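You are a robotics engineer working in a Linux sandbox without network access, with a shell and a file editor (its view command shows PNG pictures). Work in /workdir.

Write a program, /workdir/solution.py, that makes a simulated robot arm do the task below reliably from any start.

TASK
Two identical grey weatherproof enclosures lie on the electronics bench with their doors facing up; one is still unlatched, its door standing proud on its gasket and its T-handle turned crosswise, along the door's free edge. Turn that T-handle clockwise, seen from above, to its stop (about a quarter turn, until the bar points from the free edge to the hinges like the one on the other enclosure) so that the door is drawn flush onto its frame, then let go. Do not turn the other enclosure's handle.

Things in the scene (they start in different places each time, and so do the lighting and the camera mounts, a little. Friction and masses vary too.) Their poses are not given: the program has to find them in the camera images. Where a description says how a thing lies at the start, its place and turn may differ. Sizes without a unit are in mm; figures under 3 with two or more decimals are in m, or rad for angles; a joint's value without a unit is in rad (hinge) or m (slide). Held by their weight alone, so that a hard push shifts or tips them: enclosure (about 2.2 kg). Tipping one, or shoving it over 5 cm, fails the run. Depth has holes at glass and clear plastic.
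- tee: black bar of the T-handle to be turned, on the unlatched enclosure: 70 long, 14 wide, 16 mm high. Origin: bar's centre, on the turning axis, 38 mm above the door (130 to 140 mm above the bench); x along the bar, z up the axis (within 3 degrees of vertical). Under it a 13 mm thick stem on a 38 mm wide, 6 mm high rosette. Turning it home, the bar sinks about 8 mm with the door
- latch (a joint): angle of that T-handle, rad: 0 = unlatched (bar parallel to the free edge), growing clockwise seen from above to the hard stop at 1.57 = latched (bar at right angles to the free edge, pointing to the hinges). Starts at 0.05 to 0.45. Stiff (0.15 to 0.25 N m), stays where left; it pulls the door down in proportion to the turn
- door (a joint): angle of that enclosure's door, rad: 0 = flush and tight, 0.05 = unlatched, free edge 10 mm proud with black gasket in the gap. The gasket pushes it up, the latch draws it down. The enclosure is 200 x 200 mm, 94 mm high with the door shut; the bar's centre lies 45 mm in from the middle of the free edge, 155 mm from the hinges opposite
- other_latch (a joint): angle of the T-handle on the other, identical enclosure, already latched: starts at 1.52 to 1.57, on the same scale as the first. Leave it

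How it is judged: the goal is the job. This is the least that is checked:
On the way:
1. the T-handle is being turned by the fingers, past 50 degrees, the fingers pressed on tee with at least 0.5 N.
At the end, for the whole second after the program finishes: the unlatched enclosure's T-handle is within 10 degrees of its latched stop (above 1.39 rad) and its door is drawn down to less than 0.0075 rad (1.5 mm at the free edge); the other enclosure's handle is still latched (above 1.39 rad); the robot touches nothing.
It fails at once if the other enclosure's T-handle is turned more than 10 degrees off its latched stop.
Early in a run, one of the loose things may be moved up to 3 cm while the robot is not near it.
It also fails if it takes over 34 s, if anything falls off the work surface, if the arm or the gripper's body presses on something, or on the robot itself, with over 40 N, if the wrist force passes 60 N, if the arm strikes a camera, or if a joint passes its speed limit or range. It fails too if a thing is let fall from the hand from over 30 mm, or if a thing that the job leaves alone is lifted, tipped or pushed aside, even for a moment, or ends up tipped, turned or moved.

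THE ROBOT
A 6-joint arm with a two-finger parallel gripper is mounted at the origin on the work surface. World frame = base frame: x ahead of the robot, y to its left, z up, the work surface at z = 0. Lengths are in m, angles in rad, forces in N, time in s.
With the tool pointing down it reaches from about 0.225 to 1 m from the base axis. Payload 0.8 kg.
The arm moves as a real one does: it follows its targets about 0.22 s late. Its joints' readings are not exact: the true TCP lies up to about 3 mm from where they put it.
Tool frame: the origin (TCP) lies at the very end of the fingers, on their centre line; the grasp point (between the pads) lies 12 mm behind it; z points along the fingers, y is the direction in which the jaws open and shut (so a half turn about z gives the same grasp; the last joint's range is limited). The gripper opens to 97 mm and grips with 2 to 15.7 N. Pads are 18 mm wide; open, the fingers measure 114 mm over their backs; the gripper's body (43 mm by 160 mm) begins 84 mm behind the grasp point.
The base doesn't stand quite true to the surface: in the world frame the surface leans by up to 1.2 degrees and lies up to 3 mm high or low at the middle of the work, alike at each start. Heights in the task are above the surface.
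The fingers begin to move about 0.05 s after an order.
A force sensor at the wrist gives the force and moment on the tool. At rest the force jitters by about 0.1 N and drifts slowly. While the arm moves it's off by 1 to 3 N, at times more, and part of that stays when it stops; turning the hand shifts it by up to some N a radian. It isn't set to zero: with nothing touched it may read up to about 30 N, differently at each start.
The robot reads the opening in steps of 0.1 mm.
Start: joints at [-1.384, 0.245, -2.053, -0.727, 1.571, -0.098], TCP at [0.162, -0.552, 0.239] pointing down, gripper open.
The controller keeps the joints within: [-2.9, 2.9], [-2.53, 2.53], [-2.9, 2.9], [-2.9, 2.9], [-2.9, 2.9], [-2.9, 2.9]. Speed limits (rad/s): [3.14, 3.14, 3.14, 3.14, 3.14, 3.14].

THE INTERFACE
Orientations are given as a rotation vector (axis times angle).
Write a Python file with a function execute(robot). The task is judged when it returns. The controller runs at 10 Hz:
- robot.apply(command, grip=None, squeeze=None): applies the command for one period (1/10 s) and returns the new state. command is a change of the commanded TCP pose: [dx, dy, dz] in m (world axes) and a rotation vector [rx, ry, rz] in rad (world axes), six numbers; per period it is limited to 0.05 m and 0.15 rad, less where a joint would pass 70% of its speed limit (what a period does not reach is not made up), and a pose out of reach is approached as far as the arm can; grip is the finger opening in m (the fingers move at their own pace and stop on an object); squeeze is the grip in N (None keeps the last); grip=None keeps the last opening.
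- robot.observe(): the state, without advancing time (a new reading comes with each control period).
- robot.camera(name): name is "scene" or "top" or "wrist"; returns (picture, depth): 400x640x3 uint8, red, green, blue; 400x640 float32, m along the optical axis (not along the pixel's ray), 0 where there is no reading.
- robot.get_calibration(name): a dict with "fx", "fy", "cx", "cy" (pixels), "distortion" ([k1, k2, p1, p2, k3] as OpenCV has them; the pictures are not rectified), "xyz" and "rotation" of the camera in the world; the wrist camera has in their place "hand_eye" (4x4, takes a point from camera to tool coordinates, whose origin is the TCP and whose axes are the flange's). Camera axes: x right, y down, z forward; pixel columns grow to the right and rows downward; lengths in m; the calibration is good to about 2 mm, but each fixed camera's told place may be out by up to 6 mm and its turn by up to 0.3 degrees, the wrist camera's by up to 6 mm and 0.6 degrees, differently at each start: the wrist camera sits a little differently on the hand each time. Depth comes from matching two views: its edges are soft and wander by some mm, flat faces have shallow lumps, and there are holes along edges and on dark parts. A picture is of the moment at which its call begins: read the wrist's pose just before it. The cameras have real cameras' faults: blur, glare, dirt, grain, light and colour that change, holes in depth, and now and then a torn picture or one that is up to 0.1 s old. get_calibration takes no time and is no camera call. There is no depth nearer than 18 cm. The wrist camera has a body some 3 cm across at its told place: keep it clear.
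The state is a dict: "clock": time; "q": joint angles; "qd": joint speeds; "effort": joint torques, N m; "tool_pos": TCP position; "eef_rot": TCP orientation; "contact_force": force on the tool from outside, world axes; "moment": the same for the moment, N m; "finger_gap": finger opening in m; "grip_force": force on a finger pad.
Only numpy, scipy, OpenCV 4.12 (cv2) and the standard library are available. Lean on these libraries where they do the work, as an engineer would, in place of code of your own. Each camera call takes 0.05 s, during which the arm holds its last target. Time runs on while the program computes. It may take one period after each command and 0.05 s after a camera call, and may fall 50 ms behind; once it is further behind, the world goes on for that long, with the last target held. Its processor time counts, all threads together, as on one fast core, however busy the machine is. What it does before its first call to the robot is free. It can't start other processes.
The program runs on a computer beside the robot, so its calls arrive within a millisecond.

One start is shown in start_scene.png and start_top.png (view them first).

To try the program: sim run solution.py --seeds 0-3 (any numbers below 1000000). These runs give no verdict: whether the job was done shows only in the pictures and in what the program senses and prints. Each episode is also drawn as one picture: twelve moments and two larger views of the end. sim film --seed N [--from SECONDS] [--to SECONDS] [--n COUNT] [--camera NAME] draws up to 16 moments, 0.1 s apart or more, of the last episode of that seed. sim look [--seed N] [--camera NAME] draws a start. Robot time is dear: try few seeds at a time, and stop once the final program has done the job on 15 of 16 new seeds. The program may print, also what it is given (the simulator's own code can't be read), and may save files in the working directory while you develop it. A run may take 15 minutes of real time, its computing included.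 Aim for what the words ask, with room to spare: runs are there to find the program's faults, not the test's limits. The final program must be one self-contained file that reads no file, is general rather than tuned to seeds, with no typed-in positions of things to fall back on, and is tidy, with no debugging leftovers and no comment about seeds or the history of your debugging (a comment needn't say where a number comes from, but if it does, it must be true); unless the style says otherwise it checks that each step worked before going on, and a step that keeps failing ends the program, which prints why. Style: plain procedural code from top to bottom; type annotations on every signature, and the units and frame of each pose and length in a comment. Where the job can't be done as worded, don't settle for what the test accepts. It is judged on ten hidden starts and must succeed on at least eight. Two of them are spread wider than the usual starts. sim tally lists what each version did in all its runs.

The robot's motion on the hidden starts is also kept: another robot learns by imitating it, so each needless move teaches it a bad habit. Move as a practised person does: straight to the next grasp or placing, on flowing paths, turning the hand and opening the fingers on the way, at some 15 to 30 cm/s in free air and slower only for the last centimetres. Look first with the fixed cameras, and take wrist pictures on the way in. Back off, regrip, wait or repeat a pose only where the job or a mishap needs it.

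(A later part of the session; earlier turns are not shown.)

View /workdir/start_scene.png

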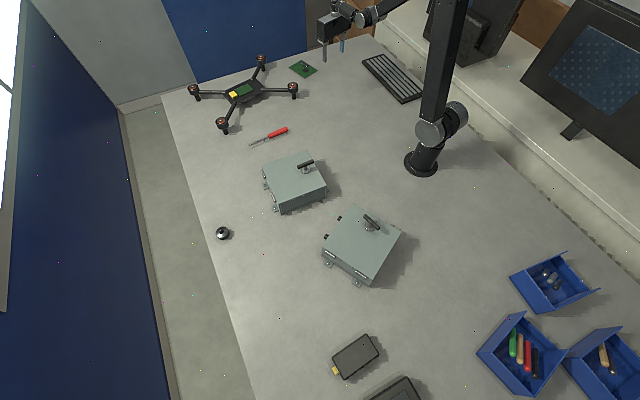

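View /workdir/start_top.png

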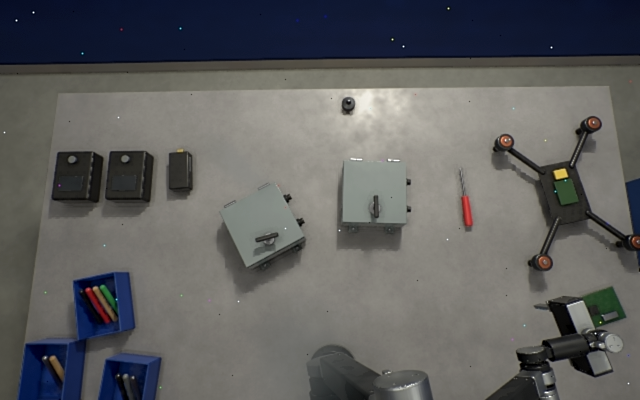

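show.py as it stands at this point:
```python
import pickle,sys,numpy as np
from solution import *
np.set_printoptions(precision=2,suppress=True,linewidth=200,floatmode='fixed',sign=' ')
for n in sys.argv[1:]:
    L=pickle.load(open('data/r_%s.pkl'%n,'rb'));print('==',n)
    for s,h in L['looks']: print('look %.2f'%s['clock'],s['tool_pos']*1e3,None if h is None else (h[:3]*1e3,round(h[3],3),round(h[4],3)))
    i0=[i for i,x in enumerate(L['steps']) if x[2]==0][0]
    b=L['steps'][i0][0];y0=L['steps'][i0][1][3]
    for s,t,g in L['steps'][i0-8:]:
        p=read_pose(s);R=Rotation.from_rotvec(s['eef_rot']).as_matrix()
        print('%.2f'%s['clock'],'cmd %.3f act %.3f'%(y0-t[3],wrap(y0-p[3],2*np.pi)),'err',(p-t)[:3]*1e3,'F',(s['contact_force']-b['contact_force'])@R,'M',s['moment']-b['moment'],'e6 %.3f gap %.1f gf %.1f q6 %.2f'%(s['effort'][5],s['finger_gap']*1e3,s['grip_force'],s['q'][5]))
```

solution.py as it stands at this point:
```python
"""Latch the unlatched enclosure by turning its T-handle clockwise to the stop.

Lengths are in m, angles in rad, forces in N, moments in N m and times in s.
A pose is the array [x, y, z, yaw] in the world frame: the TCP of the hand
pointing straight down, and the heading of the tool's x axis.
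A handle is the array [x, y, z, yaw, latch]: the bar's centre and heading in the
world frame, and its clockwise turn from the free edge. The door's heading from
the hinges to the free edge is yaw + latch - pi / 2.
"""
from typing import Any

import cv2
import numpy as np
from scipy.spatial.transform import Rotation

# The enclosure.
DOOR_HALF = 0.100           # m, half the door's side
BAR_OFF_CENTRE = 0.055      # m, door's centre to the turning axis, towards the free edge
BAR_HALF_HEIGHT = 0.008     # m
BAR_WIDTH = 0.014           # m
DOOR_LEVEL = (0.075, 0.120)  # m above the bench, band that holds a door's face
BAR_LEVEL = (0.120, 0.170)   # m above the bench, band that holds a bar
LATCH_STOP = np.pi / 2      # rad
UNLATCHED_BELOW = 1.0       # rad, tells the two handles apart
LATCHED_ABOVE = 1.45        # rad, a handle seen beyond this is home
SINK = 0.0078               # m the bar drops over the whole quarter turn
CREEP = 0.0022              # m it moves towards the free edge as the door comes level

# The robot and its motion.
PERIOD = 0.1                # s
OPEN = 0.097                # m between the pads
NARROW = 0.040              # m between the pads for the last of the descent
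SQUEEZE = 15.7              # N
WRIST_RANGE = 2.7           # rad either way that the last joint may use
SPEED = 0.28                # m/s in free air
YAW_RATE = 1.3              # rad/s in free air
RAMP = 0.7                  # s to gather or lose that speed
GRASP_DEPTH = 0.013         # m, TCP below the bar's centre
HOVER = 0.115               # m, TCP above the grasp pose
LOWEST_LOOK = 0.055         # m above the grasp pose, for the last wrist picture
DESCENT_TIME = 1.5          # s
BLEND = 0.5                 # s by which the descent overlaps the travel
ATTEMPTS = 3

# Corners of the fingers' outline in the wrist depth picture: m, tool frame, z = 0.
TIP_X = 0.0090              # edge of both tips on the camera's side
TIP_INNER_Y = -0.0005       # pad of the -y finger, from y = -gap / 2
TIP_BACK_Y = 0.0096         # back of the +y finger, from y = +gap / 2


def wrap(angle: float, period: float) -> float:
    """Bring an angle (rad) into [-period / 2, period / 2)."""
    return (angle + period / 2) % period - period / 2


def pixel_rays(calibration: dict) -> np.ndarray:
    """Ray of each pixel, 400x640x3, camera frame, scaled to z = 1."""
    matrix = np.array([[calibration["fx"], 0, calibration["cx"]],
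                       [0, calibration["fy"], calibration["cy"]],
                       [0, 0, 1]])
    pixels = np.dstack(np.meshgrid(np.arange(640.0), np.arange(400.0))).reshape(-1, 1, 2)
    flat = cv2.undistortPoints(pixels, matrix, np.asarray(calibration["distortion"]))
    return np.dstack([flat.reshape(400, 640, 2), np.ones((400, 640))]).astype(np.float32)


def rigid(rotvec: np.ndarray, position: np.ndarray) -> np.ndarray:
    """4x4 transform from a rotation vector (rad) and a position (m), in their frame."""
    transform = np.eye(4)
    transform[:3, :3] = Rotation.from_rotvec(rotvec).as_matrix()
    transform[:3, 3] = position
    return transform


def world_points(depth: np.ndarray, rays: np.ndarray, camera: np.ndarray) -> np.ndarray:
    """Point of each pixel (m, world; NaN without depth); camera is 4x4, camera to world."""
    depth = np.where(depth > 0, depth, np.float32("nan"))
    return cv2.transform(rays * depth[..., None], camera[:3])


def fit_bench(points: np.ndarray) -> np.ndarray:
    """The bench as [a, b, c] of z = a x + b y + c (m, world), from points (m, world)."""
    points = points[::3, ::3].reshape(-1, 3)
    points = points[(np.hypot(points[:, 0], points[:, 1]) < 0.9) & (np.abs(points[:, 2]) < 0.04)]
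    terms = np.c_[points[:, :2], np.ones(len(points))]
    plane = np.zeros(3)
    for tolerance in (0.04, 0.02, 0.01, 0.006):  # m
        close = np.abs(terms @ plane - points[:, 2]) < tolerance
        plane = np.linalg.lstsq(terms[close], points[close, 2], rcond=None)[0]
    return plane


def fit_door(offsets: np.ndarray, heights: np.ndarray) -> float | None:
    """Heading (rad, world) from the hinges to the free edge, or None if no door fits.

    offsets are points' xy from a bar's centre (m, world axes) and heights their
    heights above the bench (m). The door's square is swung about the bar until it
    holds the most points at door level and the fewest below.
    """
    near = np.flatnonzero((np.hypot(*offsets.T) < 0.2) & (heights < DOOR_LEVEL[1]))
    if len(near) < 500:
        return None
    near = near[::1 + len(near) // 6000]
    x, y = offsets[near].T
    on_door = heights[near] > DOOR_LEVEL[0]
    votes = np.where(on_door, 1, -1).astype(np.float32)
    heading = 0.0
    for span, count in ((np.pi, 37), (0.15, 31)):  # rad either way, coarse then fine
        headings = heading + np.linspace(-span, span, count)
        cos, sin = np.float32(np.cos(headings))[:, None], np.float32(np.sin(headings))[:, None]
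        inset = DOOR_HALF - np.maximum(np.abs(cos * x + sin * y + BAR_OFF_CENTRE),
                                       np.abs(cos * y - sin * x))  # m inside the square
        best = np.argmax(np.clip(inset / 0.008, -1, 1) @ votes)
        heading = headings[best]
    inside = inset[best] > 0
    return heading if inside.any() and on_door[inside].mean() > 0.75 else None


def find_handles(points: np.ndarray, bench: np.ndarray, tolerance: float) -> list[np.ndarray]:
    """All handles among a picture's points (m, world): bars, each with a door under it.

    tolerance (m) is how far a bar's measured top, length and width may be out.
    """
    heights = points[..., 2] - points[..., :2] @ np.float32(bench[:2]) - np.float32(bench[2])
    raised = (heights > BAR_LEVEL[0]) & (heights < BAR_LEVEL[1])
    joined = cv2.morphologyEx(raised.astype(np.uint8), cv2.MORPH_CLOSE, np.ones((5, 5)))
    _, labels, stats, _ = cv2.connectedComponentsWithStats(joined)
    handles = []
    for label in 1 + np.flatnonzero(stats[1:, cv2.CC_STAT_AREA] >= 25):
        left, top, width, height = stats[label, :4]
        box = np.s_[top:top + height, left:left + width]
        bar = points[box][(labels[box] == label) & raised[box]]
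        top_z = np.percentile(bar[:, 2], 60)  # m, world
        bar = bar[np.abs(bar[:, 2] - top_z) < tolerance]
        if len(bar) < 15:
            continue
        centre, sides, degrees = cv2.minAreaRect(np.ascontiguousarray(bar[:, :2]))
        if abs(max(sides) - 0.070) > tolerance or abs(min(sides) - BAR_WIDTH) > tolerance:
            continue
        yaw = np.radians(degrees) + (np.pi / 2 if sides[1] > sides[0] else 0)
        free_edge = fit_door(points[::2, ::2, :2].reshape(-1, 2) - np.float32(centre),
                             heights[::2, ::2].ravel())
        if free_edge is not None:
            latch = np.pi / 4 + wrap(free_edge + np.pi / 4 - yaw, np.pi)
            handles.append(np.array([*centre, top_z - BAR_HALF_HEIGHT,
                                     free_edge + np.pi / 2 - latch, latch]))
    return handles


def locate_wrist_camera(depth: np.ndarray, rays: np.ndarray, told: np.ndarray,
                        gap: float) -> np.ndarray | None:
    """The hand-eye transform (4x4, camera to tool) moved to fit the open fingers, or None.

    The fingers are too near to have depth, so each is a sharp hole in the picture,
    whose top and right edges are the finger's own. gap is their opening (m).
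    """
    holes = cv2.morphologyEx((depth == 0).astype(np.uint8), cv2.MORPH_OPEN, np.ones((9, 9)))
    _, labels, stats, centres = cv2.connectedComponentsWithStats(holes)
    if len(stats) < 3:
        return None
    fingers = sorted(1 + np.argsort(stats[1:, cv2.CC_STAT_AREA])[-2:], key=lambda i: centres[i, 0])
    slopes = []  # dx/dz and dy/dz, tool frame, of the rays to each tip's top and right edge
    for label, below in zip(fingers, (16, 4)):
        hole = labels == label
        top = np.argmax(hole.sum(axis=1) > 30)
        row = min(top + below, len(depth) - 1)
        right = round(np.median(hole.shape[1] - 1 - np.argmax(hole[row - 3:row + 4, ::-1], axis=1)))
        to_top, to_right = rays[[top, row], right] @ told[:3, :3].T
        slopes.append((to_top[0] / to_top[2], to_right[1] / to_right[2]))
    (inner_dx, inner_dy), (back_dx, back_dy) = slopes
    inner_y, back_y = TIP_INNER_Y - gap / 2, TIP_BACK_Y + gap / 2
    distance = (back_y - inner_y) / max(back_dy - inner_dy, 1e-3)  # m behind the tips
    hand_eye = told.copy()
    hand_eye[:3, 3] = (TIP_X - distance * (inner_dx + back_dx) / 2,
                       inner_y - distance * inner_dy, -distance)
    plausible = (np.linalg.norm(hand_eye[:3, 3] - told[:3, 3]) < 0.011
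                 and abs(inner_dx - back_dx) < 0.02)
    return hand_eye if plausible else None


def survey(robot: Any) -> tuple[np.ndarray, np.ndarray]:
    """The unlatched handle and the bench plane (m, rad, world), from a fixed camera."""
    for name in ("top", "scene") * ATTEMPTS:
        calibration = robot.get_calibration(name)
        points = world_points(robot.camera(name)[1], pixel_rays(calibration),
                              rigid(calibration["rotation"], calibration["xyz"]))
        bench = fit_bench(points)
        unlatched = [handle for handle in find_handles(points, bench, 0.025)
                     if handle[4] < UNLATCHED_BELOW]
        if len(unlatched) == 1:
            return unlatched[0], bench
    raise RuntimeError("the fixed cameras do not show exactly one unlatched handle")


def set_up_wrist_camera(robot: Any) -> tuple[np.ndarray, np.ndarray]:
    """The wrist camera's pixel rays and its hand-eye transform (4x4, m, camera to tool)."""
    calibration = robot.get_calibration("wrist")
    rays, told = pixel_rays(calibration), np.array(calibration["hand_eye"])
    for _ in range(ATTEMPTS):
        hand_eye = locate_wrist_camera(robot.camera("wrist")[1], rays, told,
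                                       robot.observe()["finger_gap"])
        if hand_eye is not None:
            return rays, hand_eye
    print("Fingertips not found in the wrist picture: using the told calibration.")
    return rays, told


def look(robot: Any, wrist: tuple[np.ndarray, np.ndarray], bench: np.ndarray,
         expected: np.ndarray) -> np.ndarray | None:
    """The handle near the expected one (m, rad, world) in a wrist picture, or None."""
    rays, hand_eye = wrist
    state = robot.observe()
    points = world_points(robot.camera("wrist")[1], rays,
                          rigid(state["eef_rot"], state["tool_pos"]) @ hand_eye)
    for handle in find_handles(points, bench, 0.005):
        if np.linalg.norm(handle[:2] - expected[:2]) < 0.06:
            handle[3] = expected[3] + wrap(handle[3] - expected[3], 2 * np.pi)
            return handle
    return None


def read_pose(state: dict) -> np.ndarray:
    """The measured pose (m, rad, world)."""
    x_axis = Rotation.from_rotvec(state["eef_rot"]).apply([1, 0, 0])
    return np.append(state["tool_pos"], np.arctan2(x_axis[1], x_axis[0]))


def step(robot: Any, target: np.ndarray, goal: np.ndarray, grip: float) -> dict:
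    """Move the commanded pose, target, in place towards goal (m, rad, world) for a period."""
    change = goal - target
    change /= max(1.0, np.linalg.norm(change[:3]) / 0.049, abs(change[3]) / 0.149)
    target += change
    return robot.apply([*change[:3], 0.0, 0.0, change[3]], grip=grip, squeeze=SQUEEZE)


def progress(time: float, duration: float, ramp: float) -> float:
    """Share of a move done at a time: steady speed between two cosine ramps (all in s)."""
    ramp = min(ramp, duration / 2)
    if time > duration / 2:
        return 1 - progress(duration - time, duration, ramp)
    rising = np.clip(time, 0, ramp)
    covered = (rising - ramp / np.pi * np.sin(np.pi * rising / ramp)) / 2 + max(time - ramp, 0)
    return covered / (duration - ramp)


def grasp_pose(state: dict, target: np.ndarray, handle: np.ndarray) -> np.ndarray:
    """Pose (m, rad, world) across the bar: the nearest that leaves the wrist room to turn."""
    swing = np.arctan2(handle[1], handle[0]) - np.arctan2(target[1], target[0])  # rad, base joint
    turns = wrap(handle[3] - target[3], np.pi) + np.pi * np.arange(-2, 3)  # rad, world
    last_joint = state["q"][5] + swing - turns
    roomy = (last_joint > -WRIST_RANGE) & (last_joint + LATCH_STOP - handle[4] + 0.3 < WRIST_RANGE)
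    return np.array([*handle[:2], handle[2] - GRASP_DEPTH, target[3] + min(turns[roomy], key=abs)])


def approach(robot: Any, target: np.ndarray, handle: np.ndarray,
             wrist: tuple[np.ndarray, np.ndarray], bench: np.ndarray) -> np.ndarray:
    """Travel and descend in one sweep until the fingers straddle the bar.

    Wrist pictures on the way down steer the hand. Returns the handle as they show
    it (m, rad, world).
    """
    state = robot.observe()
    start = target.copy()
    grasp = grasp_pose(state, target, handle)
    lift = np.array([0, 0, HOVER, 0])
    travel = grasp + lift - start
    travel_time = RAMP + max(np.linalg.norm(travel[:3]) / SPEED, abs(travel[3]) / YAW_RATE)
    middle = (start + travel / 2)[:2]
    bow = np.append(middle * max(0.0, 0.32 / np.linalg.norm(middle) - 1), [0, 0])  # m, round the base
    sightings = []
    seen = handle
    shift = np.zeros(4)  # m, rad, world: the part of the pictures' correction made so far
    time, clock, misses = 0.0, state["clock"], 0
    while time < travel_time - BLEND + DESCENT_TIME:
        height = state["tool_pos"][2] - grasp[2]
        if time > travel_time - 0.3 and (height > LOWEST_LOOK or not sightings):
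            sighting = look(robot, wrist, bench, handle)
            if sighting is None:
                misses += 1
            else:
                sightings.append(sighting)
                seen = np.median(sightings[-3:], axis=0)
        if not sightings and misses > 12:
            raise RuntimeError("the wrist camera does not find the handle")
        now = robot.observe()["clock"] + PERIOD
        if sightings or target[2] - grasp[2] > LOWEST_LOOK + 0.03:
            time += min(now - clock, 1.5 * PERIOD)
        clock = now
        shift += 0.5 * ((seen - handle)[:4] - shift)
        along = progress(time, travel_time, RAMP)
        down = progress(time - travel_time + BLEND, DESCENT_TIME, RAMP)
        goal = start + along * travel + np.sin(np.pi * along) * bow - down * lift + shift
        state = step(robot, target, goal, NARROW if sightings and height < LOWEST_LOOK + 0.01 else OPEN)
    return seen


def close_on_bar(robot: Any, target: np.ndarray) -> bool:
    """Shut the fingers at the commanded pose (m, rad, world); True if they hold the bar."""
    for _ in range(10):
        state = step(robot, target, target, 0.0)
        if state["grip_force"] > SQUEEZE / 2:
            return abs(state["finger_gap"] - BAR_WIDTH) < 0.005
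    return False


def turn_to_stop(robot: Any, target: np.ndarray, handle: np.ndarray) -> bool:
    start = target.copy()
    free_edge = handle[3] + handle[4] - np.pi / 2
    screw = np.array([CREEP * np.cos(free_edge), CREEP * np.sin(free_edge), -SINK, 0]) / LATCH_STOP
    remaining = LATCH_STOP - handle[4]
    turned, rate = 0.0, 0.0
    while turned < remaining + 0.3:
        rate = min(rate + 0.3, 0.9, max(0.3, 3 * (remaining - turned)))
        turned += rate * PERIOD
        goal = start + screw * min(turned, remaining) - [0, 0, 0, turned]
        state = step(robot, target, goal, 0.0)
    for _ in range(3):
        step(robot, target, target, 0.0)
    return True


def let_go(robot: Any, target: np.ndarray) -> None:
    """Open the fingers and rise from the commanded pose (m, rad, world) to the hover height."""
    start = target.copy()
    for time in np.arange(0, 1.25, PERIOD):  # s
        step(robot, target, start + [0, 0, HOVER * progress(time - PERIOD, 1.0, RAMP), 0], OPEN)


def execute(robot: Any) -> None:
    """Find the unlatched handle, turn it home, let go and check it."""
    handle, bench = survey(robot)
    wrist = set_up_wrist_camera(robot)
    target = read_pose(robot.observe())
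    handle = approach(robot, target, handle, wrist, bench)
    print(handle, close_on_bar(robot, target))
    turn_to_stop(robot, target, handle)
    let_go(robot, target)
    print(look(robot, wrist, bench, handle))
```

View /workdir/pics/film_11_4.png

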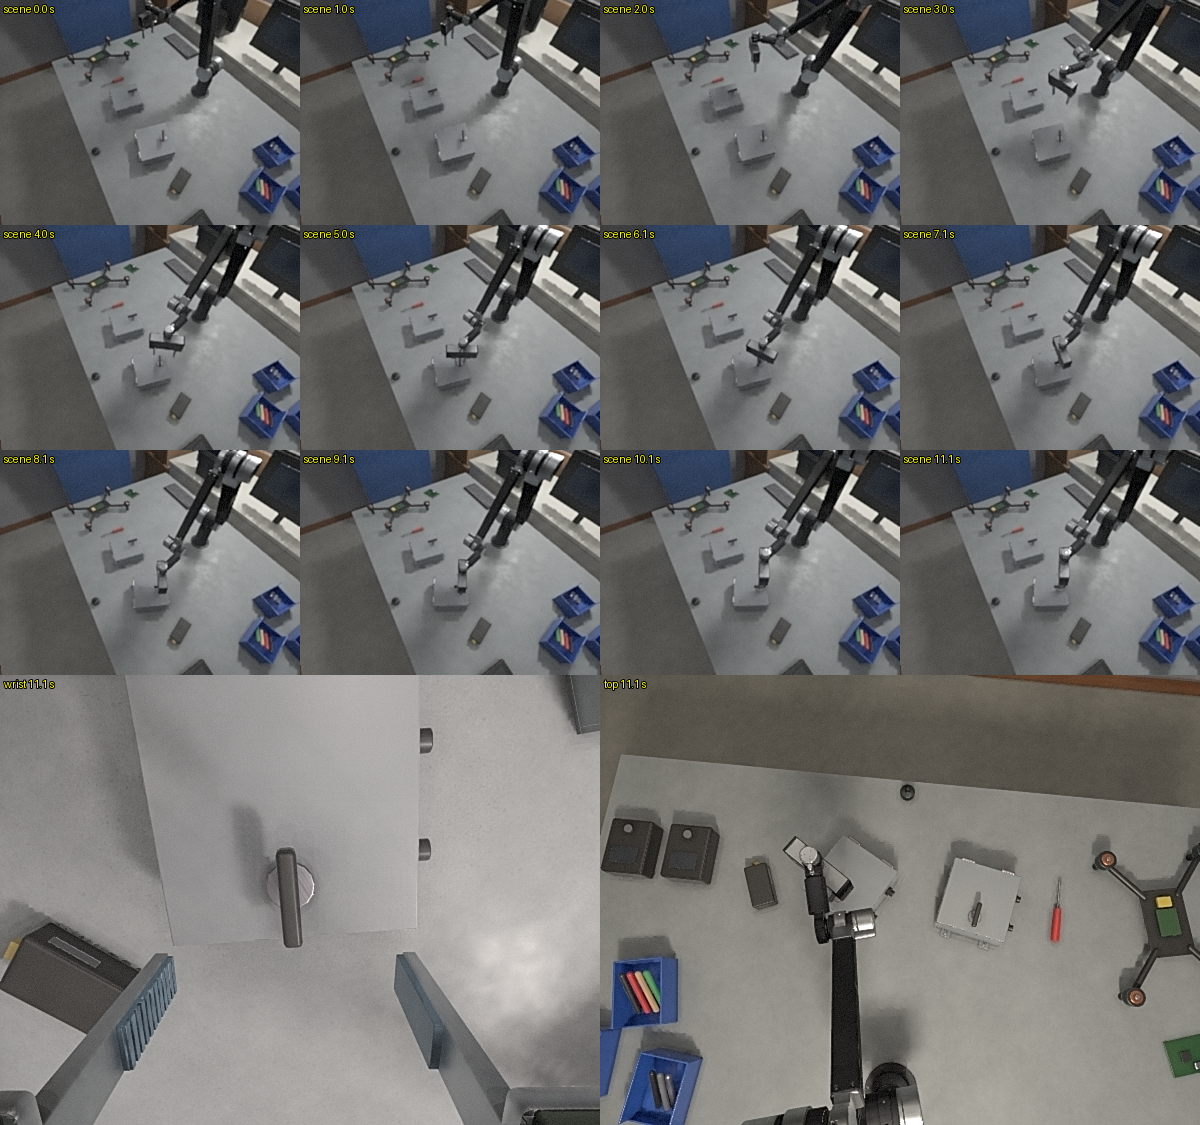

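```bash
cd /workdir; python3 - <<'E'
s=open('solution.py').read()
a=s.index("LOWEST_LOOK = 0.055"); b=s.index("ATTEMPTS = 3")
s=s[:a]+'''LOWEST_LOOK = 0.070         # m above the grasp pose, for the last wrist picture
DESCENT_TIME = 1.3          # s
BLEND = 0.5                 # s by which the descent overlaps the travel
KNOCK_FORCE = 12.0          # N, a change that means the descent has hit something
TURN_RATE = 1.0             # rad/s while turning the handle
FEEL_RATE = 0.18            # rad/s while feeling for its stop
TURN_BRAKING = 1.3          # rad/s^2 from the one to the other
OVERTURN = 0.25             # rad past the expected stop at which to give up feeling
STOP_TORQUE = 0.07          # N m, rise in the last joint's torque that marks the stop
YIELD = 2.5e-5              # m per N and period that the hand gives way sideways
FORCE_NOISE = 1.5           # N of sideways force that is ignored
'''+s[b:]
s=s.replace("handle[4] + 0.3 < WRIST_RANGE)","handle[4] + OVERTURN < WRIST_RANGE)")
s=s.replace('''    roomy = (last_joint > -WRIST_RANGE) & (last_joint + LATCH_STOP - handle[4] + OVERTURN < WRIST_RANGE)
''','''    last_joint_at_end = last_joint + LATCH_STOP - handle[4] + OVERTURN
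    roomy = (last_joint > -WRIST_RANGE) & (last_joint_at_end < WRIST_RANGE)
''')
s=s[:s.index("def approach(")]+'''def agreed(sightings: list[np.ndarray]) -> bool:
    """Whether at least two sightings of a handle (m, rad, world) lie close to their median."""
    if len(sightings) < 2:
        return False
    places = np.array(sightings)[:, :2]
    return np.sum(np.linalg.norm(places - np.median(places, axis=0), axis=1) < 0.002) >= 2


def approach(robot: Any, target: np.ndarray, handle: np.ndarray,
             wrist: tuple[np.ndarray, np.ndarray], bench: np.ndarray) -> np.ndarray | None:
    """Travel and descend in one sweep from the commanded pose until the fingers straddle the bar.

    Wrist pictures on the way in steer the hand. Returns the handle as they show it
    (m, rad, world), or None if they do not show it or the hand hits something.
    """
    state = robot.observe()
    start = target.copy()
    grasp = grasp_pose(state, target, handle)
    lift = np.array([0, 0, HOVER, 0])
    travel = grasp + lift - start
    travel_time = RAMP + max(np.linalg.norm(travel[:3]) / SPEED, abs(travel[3]) / YAW_RATE)
    middle = (start + travel / 2)[:2]
    bow = np.append(middle * max(0.0, BASE_BERTH / np.linalg.norm(middle) - 1), [0, 0])
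    shift = np.zeros(4)  # m, rad, world: the part of the pictures' correction made so far
    seen, sightings, pictures = handle, [], 0
    free_force = None  # N, world: the reading with nothing touched, once the looking is over
    time = 0.0
    while time < travel_time - BLEND + DESCENT_TIME:
        tick = PERIOD
        if free_force is not None:
            if np.linalg.norm(state["contact_force"] - free_force) > KNOCK_FORCE:
                print("The hand hit something on the way down.")
                return None
        elif agreed(sightings) and state["tool_pos"][2] < grasp[2] + LOWEST_LOOK:
            free_force = state["contact_force"]
        elif time > travel_time - BLEND:
            pictures += 1
            if pictures > MOST_PICTURES:
                print("The wrist camera does not find the handle.")
                return None
            sighting = look(robot, wrist, bench, handle)
            if sighting is not None and abs(sighting[4] - handle[4]) < 0.5:
                sightings = sightings[-3:] + [sighting]
                seen = np.median(sightings, axis=0)
            may_descend = agreed(sightings) or target[2] > grasp[2] + LOWEST_LOOK + 0.02
            tick = PERIOD + CAMERA_TIME if may_descend else 0.0
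        time += tick
        shift += 0.5 * ((seen - handle)[:4] - shift)
        along = progress(time, travel_time, RAMP)
        down = progress(time - travel_time + BLEND, DESCENT_TIME, RAMP)
        goal = start + along * travel + np.sin(np.pi * along) * bow - down * lift + shift
        state = step(robot, target, goal, OPEN if free_force is None else NARROW)
    return seen


def close_on_bar(robot: Any, target: np.ndarray) -> np.ndarray | None:
    """Shut the fingers at the commanded pose (m, rad, world).

    Returns the last force read before they touched (N, world), or None if they miss the bar.
    """
    state = robot.observe()
    free_force = state["contact_force"]
    for _ in range(12):
        state = step(robot, target, target, 0.0)
        if state["grip_force"] > SQUEEZE / 2 and abs(state["finger_gap"] - BAR_WIDTH) < 0.004:
            return free_force
        if state["finger_gap"] > BAR_WIDTH + 0.008 and state["grip_force"] < 0.5:
            free_force = state["contact_force"]
    print(f"The fingers stopped {state['finger_gap'] * 1000:.1f} mm apart, not on the bar.")
    return None


def turn_to_stop(robot: Any, target: np.ndarray, handle: np.ndarray,
                 free_force: np.ndarray) -> None:
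    """Turn the held handle (m, rad, world) clockwise until its stop is felt.

    The hand follows the sinking bar and gives way to sideways force, measured from
    free_force (N, world). It creeps up to the stop, where a firm twist would swivel
    the whole enclosure.
    """
    centre = target.copy()
    free_edge = handle[3] + handle[4] - np.pi / 2  # rad, world
    screw = np.array([CREEP * np.cos(free_edge), CREEP * np.sin(free_edge), -SINK, 0]) / LATCH_STOP
    remaining = LATCH_STOP - handle[4]
    first_angle = robot.observe()["q"][5]
    torques = []  # N m at the last joint while the handle turns freely
    turned, rate = 0.0, 0.0
    while turned < remaining + OVERTURN:
        braked = np.sqrt(FEEL_RATE ** 2 + 2 * TURN_BRAKING * max(remaining - turned - 0.04, 0))
        rate = min(rate + TURN_RATE / 3, TURN_RATE, braked)
        turned += rate * PERIOD
        state = step(robot, target, centre + screw * min(turned, remaining) - [0, 0, 0, turned], 0.0)
        side = (state["contact_force"] - free_force)[:2]
        centre[:2] += YIELD * side * (1 - FORCE_NOISE / max(np.linalg.norm(side), FORCE_NOISE))
        angle, torque = state["q"][5] - first_angle, state["effort"][5]
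        if torques and angle > remaining - 0.15 and torque > np.median(torques[-5:]) + STOP_TORQUE:
            return
        if angle > 0.04:
            torques.append(torque)
    print("The stop was not felt.")


def let_go(robot: Any, target: np.ndarray, height: float) -> None:
    """Open the fingers and rise from the commanded pose (m, rad, world) to z = height (m)."""
    start = target.copy()
    for time in PERIOD * np.arange(12):
        rise = (height - start[2]) * progress(time, 1.0, RAMP)
        step(robot, target, start + [0, 0, rise, 0], OPEN)


def inspect(robot: Any, wrist: tuple[np.ndarray, np.ndarray], bench: np.ndarray,
            expected: np.ndarray) -> np.ndarray:
    """The handle (m, rad, world) as the wrist camera shows it from above."""
    for _ in range(MOST_PICTURES):
        handle = look(robot, wrist, bench, expected)
        if handle is not None:
            return handle
    raise RuntimeError("the handle cannot be seen from above, so its state is unknown")


def latch_enclosure(robot: Any) -> None:
    """Find the unlatched handle, turn it home, let go and check it; raises if that fails."""
    handle, bench = survey(robot)
    wrist = set_up_wrist_camera(robot)
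    target = read_pose(robot.observe())  # the commanded pose, kept up to date by step
    for _ in range(ATTEMPTS):
        seen = approach(robot, target, handle, wrist, bench)
        if seen is not None:
            handle = seen
            free_force = close_on_bar(robot, target)
            if free_force is not None:
                turn_to_stop(robot, target, handle, free_force)
        let_go(robot, target, handle[2] - GRASP_DEPTH + HOVER)
        handle = inspect(robot, wrist, bench, handle)
        if handle[4] > LATCHED_ABOVE:
            print(f"Latched: the handle stands at {handle[4]:.2f} rad.")
            return
        print(f"Not latched: the handle stands at {handle[4]:.2f} rad.")
    raise RuntimeError(f"the handle is still not home after {ATTEMPTS} attempts")


def execute(robot: Any) -> None:
    """Do the job, or print why it could not be done."""
    try:
        latch_enclosure(robot)
    except RuntimeError as reason:
        print(f"Giving up: {reason}.")
'''
s=s.replace("PERIOD = 0.1                # s\n","PERIOD = 0.1                # s\nCAMERA_TIME = 0.05          # s that a picture takes\n")
s=s.replace("GRASP_DEPTH = ","BASE_BERTH = 0.32           # m from the base axis, which the travel's middle bows out to\nGRASP_DEPTH = ",1)
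s=s.replace("ATTEMPTS = 3","MOST_PICTURES = 16          # wrist pictures before the handle counts as not found\nATTEMPTS = 3")
open('solution.py','w').write(s)
E
cat > summ.py <<'E'
import pickle,sys,re,numpy as np
from solution import *
np.set_printoptions(precision=1,suppress=True,linewidth=200)
txt=open(sys.argv[1]).read()
for seed,n in re.findall(r'seed (\d+): .*?log (\d+)',txt,re.S):
    L=pickle.load(open('data/r_%s.pkl'%n,'rb'));S=L['steps']
    g=[i for i,x in enumerate(S) if x[2]==0]
    if not g: print(seed,'NO GRASP');continue
    tg=S[g[0]][0]['clock'];pre=[h for s,h in L['looks'] if s['clock']<tg];post=[h for s,h in L['looks'] if s['clock']>tg]
    ok=np.array([h for h in pre if h is not None]);m=np.median(ok[-4:],0);e=post[-1]
    b=S[g[0]][0]['contact_force'];F=np.array([S[i][0]['contact_force']-b for i in g]);E=[S[i][0]['effort'][5] for i in g]
    turn=S[g[-1]][0]['q'][5]-S[g[0]][0]['q'][5]
    # door tilt against the bench in the last wrist picture
    nm,st,(im,dp),cal=L['cams'][-1];P=world_points(dp,pixel_rays(cal),rigid(st['eef_rot'],st['tool_pos'])@L['wrist']).reshape(-1,3)
    fe=e[3]+e[4]-np.pi/2;u=(P[:,:2]-e[:2])@[np.cos(fe),np.sin(fe)];v=(P[:,:2]-e[:2])@[-np.sin(fe),np.cos(fe)]
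    k=(abs(u+.055)<.09)&(abs(v)<.09)&(np.hypot(u,v)>.045)&(abs(P[:,2]-e[2]+.038)<.012);kb=abs(P[:,2]-e[2]+.132)<.012
    sl=lambda k:np.linalg.lstsq(np.c_[u[k],v[k],np.ones(k.sum())],P[k,2],rcond=None)[0][0]
    print(seed,n,'looks %d/%d post %d'%(len(ok),len(pre),len(post)),'dev',np.linalg.norm(ok[:,:2]-m[:2],axis=1)*1e3,'l0 %.2f l1 %.2f over %.3f swivel %.3f moved %.1f'%(m[4],e[4],turn-(1.5708-m[4]),wrap(e[3]+e[4]-m[3]-m[4],2*np.pi),np.linalg.norm(e[:2]-m[:2])*1e3),'door %.4f'%(sl(k)-sl(kb)),'Fxy %.1f'%np.hypot(*F.T[:2]).max(),'e6',' '.join('%.2f'%x for x in E[-5:]),'q6 %.2f %.2f'%(S[g[0]][0]['q'][5],S[g[-1]][0]['q'][5]),'T %.1f'%S[-1][0]['clock'])
E
cat solution.py tail.py > dev.py; sim run dev.py --seeds 0-4 > out.txt; grep -v drawn out.txt; python3 summ.py out.txt; python3 show.py $(awk '/ log /{print $2}' out.txt | tail -1)
```

```text
seed 0: ran (9.7 s, 0.05 s of it while the program computed)
  peaks (forces smoothed over 0.04 s; joint_speed as a share of its limit): {'wrist_N': 9.04, 'joint_speed': 0.32}
  printed:
    Latched: the handle stands at 1.57 rad.
    log 3116011533
seed 1: ran (9.35 s, 0.05 s of it while the program computed)
  peaks (forces smoothed over 0.04 s; joint_speed as a share of its limit): {'wrist_N': 7.84, 'joint_speed': 0.32}
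  printed:
    Latched: the handle stands at 1.57 rad.
    log 3116790564
seed 2: ran (9.9 s, 0.05 s of it while the program computed)
  peaks (forces smoothed over 0.04 s; joint_speed as a share of its limit): {'wrist_N': 8.8, 'joint_speed': 0.32}
  printed:
    Latched: the handle stands at 1.57 rad.
    log 3115976443
seed 3: ran (9.1 s, 0.05 s of it while the program computed)
  peaks (forces smoothed over 0.04 s; joint_speed as a share of its limit): {'wrist_N': 9.53, 'joint_speed': 0.32}
  printed:
    Latched: the handle stands at 1.59 rad.
    log 3115587421
seed 4: ran (9.8 s, 0.05 s of it while the program computed)
  peaks (forces smoothed over 0.04 s; joint_speed as a share of its limit): {'wrist_N': 8.58, 'joint_speed': 0.32}
  printed:
    Latched: the handle stands at 1.59 rad.
    log 3123029043
5 run
0 3116011533 looks 6/6 post 1 dev [0.2 0.4 0.8 0.2 0.2 0.5] l0 0.45 l1 1.57 over 0.056 swivel -0.017 moved 1.5 door -0.0004 Fxy 6.7 e6 0.42 0.42 0.42 0.43 0.59 q6 -0.45 0.73 T 8.3
1 3116790564 looks 7/7 post 1 dev [25.1  0.5  0.2  0.1  0.2  0.1  0.2] l0 0.08 l1 1.57 over 0.054 swivel -0.013 moved 1.0 door 0.0012 Fxy 5.0 e6 0.44 0.43 0.42 0.43 0.58 q6 -2.20 -0.66 T 8.0
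2 3115976443 looks 6/6 post 1 dev [1.2 0.5 0.1 0.2 0.4 0.7] l0 0.33 l1 1.57 over 0.055 swivel -0.025 moved 2.6 door 0.0003 Fxy 5.5 e6 0.41 0.42 0.43 0.45 0.60 q6 -0.27 1.02 T 8.6
3 3115587421 looks 6/6 post 1 dev [0.5 0.4 0.1 0.1 0.1 0.4] l0 0.12 l1 1.59 over 0.068 swivel -0.010 moved 0.8 door 0.0005 Fxy 5.9 e6 0.42 0.41 0.43 0.48 0.63 q6 -1.72 -0.21 T 7.8
4 3123029043 looks 6/6 post 1 dev [0.6 0.4 0.6 0.3 0.2 0.2] l0 0.29 l1 1.59 over 0.048 swivel -0.006 moved 1.4 door 0.0012 Fxy 5.7 e6 0.42 0.43 0.42 0.40 0.49 q6 -0.74 0.59 T 8.4
== 3123029043
look 3.45 [ 475.61  143.09  232.38] (array([ 532.05,  204.79,  139.76]), np.float64(4.161), np.float64(0.253))
look 3.60 [ 489.39  173.33  231.89] (array([ 531.57,  204.74,  139.69]), np.float64(4.152), np.float64(0.261))
look 3.75 [ 504.59  192.11  232.96] (array([ 532.02,  204.82,  139.61]), np.float64(4.147), np.float64(0.276))
look 3.90 [ 515.69  201.33  228.11] (array([ 531.53,  204.01,  139.51]), np.float64(4.15), np.float64(0.294))
look 4.05 [ 522.88  204.40  214.87] (array([ 531.51,  204.25,  139.46]), np.float64(4.13), np.float64(0.313))
look 4.20 [ 530.68  206.56  196.66] (array([ 531.81,  204.40,  139.48]), np.float64(4.156), np.float64(0.287))
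look 8.45 [ 527.67  203.05  233.96] (array([ 530.26,  204.64,  133.08]), np.float64(2.848), np.float64(1.586))
3.90 cmd 0.017 act 0.089 err [-13.71  -4.98  25.63] F [-1.54 -0.89  1.77] M [ 0.00 -0.01  0.00] e6 -0.235 gap 96.5 gf 0.0 q6 -0.65
4.05 cmd 0.007 act 0.040 err [-7.71 -1.14 37.61] F [-1.10 -0.86  2.32] M [-0.01  0.00  0.01] e6 -0.240 gap 96.5 gf 0.0 q6 -0.69
4.20 cmd 0.003 act 0.016 err [-0.39  1.55 43.53] F [-1.05  0.61  0.81] M [ 0.01 -0.02  0.01] e6 -0.233 gap 96.5 gf 0.0 q6 -0.72
4.35 cmd 0.002 act 0.005 err [  0.39   2.19  37.00] F [-0.76 -0.45  2.10] M [-0.01 -0.00 -0.00] e6 -0.214 gap 96.5 gf 0.0 q6 -0.73
4.45 cmd 0.001 act 0.001 err [  0.66   2.48  29.08] F [-1.42  0.20  0.89] M [ 0.00 -0.02  0.00] e6 -0.233 gap 93.4 gf 0.0 q6 -0.73
4.55 cmd 0.000 act -0.002 err [  0.41   2.52  19.54] F [ 0.35 -0.70  2.19] M [ 0.01 -0.01 -0.00] e6 -0.237 gap 80.5 gf 0.0 q6 -0.74
4.65 cmd 0.000 act -0.003 err [-0.05  2.45 11.16] F [-0.01  0.71  1.14] M [-0.00 -0.00  0.01] e6 -0.222 gap 66.0 gf 0.0 q6 -0.74
4.75 cmd 0.000 act -0.004 err [-0.43  2.35  5.83] F [-0.31  0.42  0.37] M [ 0.01 -0.00  0.01] e6 -0.232 gap 51.2 gf 0.0 q6 -0.74
4.85 cmd 0.000 act -0.003 err [-0.26  1.57  3.34] F [ 0.00  0.00  0.00] M [ 0.00  0.00  0.00] e6 -0.226 gap 38.3 gf 0.0 q6 -0.74
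4.95 cmd 0.000 act -0.002 err [-0.00  0.75  2.22] F [-0.29 -0.54  0.64] M [ 0.00 -0.01  0.01] e6 -0.225 gap 24.2 gf 0.0 q6 -0.74
5.05 cmd 0.000 act -0.001 err [ 0.20  0.30  1.78] F [-0.80 -2.18 -2.60] M [ 0.18  0.52  0.02] e6 -0.219 gap 14.4 gf 15.7 q6 -0.74
5.15 cmd 0.033 act -0.001 err [ 0.25  0.27  1.94] F [-0.78 -3.26 -3.11] M [ 0.27  0.64  0.02] e6 0.097 gap 14.4 gf 15.7 q6 -0.74
5.25 cmd 0.100 act 0.013 err [ 0.35  0.21  2.24] F [-0.38 -2.55 -3.07] M [ 0.27  0.64  0.16] e6 0.412 gap 14.4 gf 15.8 q6 -0.73
5.35 cmd 0.200 act 0.051 err [ 0.51  0.18  2.50] F [-2.90 -4.88 -6.61] M [ 0.20  1.00  0.15] e6 0.416 gap 14.4 gf 15.8 q6 -0.69
5.45 cmd 0.300 act 0.117 err [ 0.67  0.13  2.68] F [-2.93 -4.45 -5.63] M [ 0.20  0.95  0.17] e6 0.440 gap 14.4 gf 15.8 q6 -0.62
5.55 cmd 0.400 act 0.200 err [ 0.81  0.06  2.77] F [-2.29 -3.86 -5.88] M [ 0.20  0.90  0.18] e6 0.454 gap 14.2 gf 15.8 q6 -0.54
5.65 cmd 0.500 act 0.293 err [ 0.89 -0.04  2.79] F [-2.20 -3.82 -6.62] M [ 0.18  0.89  0.19] e6 0.450 gap 14.2 gf 15.8 q6 -0.45
5.75 cmd 0.600 act 0.390 err [ 0.96 -0.13  2.82] F [-2.36 -2.32 -6.97] M [ 0.17  0.85  0.19] e6 0.464 gap 14.2 gf 15.8 q6 -0.35
5.85 cmd 0.700 act 0.489 err [ 0.97 -0.22  2.81] F [-4.82 -2.77 -5.44] M [ 0.16  0.83  0.19] e6 0.464 gap 14.1 gf 15.8 q6 -0.25
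5.95 cmd 0.800 act 0.588 err [ 1.06 -0.30  2.80] F [-4.41 -1.75 -5.32] M [ 0.16  0.79  0.21] e6 0.466 gap 14.1 gf 15.8 q6 -0.15
6.05 cmd 0.900 act 0.688 err [ 1.11 -0.37  2.79] F [-3.30 -1.66 -5.20] M [ 0.16  0.77  0.22] e6 0.477 gap 14.1 gf 15.8 q6 -0.05
6.15 cmd 0.996 act 0.788 err [ 1.12 -0.44  2.74] F [-3.64 -1.38 -4.25] M [ 0.23  0.69  0.23] e6 0.476 gap 14.1 gf 15.8 q6 0.05
6.25 cmd 1.077 act 0.886 err [ 1.13 -0.51  2.65] F [-4.68 -1.08 -5.02] M [ 0.23  0.68  0.25] e6 0.471 gap 14.1 gf 15.8 q6 0.15
6.35 cmd 1.145 act 0.977 err [ 1.17 -0.57  2.53] F [-5.65 -0.34 -4.75] M [ 0.25  0.68  0.25] e6 0.486 gap 14.1 gf 15.8 q6 0.24
6.45 cmd 1.198 act 1.057 err [ 1.19 -0.62  2.38] F [-4.09  0.04 -3.44] M [ 0.31  0.58  0.24] e6 0.462 gap 14.1 gf 15.7 q6 0.32
6.55 cmd 1.236 act 1.124 err [ 1.20 -0.66  2.23] F [-3.47 -0.30 -5.05] M [ 0.28  0.66  0.25] e6 0.446 gap 14.0 gf 15.7 q6 0.39
6.65 cmd 1.257 act 1.178 err [ 1.17 -0.70  2.06] F [-4.30  0.19 -4.96] M [ 0.29  0.64  0.26] e6 0.432 gap 14.0 gf 15.7 q6 0.44
6.75 cmd 1.275 act 1.216 err [ 1.19 -0.71  1.95] F [-4.55  0.27 -4.45] M [ 0.27  0.55  0.25] e6 0.431 gap 14.0 gf 15.7 q6 0.48
6.85 cmd 1.293 act 1.246 err [ 1.21 -0.74  1.84] F [-4.05  0.03 -4.54] M [ 0.29  0.53  0.24] e6 0.422 gap 14.0 gf 15.7 q6 0.51
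6.95 cmd 1.311 act 1.268 err [ 1.21 -0.75  1.73] F [-3.34 -0.25 -4.83] M [ 0.31  0.48  0.26] e6 0.427 gap 14.0 gf 15.7 q6 0.53
7.05 cmd 1.329 act 1.289 err [ 1.20 -0.77  1.62] F [-3.38  0.01 -4.69] M [ 0.35  0.40  0.24] e6 0.415 gap 14.0 gf 15.7 q6 0.55
7.15 cmd 1.347 act 1.309 err [ 1.19 -0.80  1.53] F [-2.64  0.22 -4.36] M [ 0.38  0.31  0.25] e6 0.399 gap 14.0 gf 15.7 q6 0.57
7.25 cmd 1.365 act 1.327 err [ 1.17 -0.81  1.44] F [-2.63 -0.33 -4.55] M [ 0.41  0.23  0.32] e6 0.492 gap 14.1 gf 15.8 q6 0.59
7.35 cmd 1.365 act 1.347 err [ 0.78 -1.42  0.91] F [-0.51  2.66  0.46] M [-0.10 -0.01  0.08] e6 0.247 gap 17.4 gf 0.0 q6 0.61
7.45 cmd 1.365 act 1.357 err [-0.39 -1.71 -1.00] F [-1.73  2.23  0.79] M [-0.07  0.00  0.08] e6 0.229 gap 30.2 gf 0.0 q6 0.62
7.55 cmd 1.365 act 1.363 err [-0.38 -1.72 -6.11] F [-1.41  2.12  0.49] M [-0.05  0.00  0.09] e6 0.234 gap 44.7 gf 0.0 q6 0.62
7.65 cmd 1.365 act 1.365 err [ -1.93  -2.15 -19.17] F [-1.72  1.29  0.86] M [-0.06 -0.00  0.08] e6 0.224 gap 59.5 gf 0.0 q6 0.63
7.75 cmd 1.365 act 1.366 err [ -4.39  -2.82 -34.44] F [-1.18  2.45  1.59] M [-0.05  0.01  0.09] e6 0.223 gap 74.3 gf 0.0 q6 0.63
7.85 cmd 1.365 act 1.366 err [ -4.20  -2.77 -44.82] F [-0.85  2.21  0.46] M [-0.06 -0.01  0.09] e6 0.235 gap 89.1 gf 0.0 q6 0.63
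7.95 cmd 1.365 act 1.366 err [ -3.31  -2.52 -50.07] F [-2.80  0.15  1.16] M [-0.05 -0.01  0.08] e6 0.228 gap 95.6 gf 0.0 q6 0.63
8.05 cmd 1.365 act 1.366 err [ -2.67  -2.34 -48.19] F [-0.59  2.69 -0.13] M [-0.07 -0.01  0.09] e6 0.225 gap 96.4 gf 0.0 q6 0.63
8.15 cmd 1.365 act 1.366 err [ -2.08  -2.18 -39.21] F [-0.63  4.57 -0.31] M [-0.05 -0.02  0.08] e6 0.232 gap 96.5 gf 0.0 q6 0.63
8.25 cmd 1.365 act 1.366 err [ -1.74  -2.08 -26.52] F [-0.94  1.65 -0.63] M [-0.06  0.00  0.09] e6 0.221 gap 96.5 gf 0.0 q6 0.63
8.35 cmd 1.365 act 1.366 err [ -1.70  -2.07 -15.04] F [-2.01  1.39  0.35] M [-0.06 -0.00  0.08] e6 0.234 gap 96.5 gf 0.0 q6 0.63
8.45 cmd 1.365 act 1.366 err [-1.19 -1.94 -7.53] F [-2.45  2.35  0.12] M [-0.07 -0.00  0.09] e6 0.222 gap 96.5 gf 0.0 q6 0.63
```

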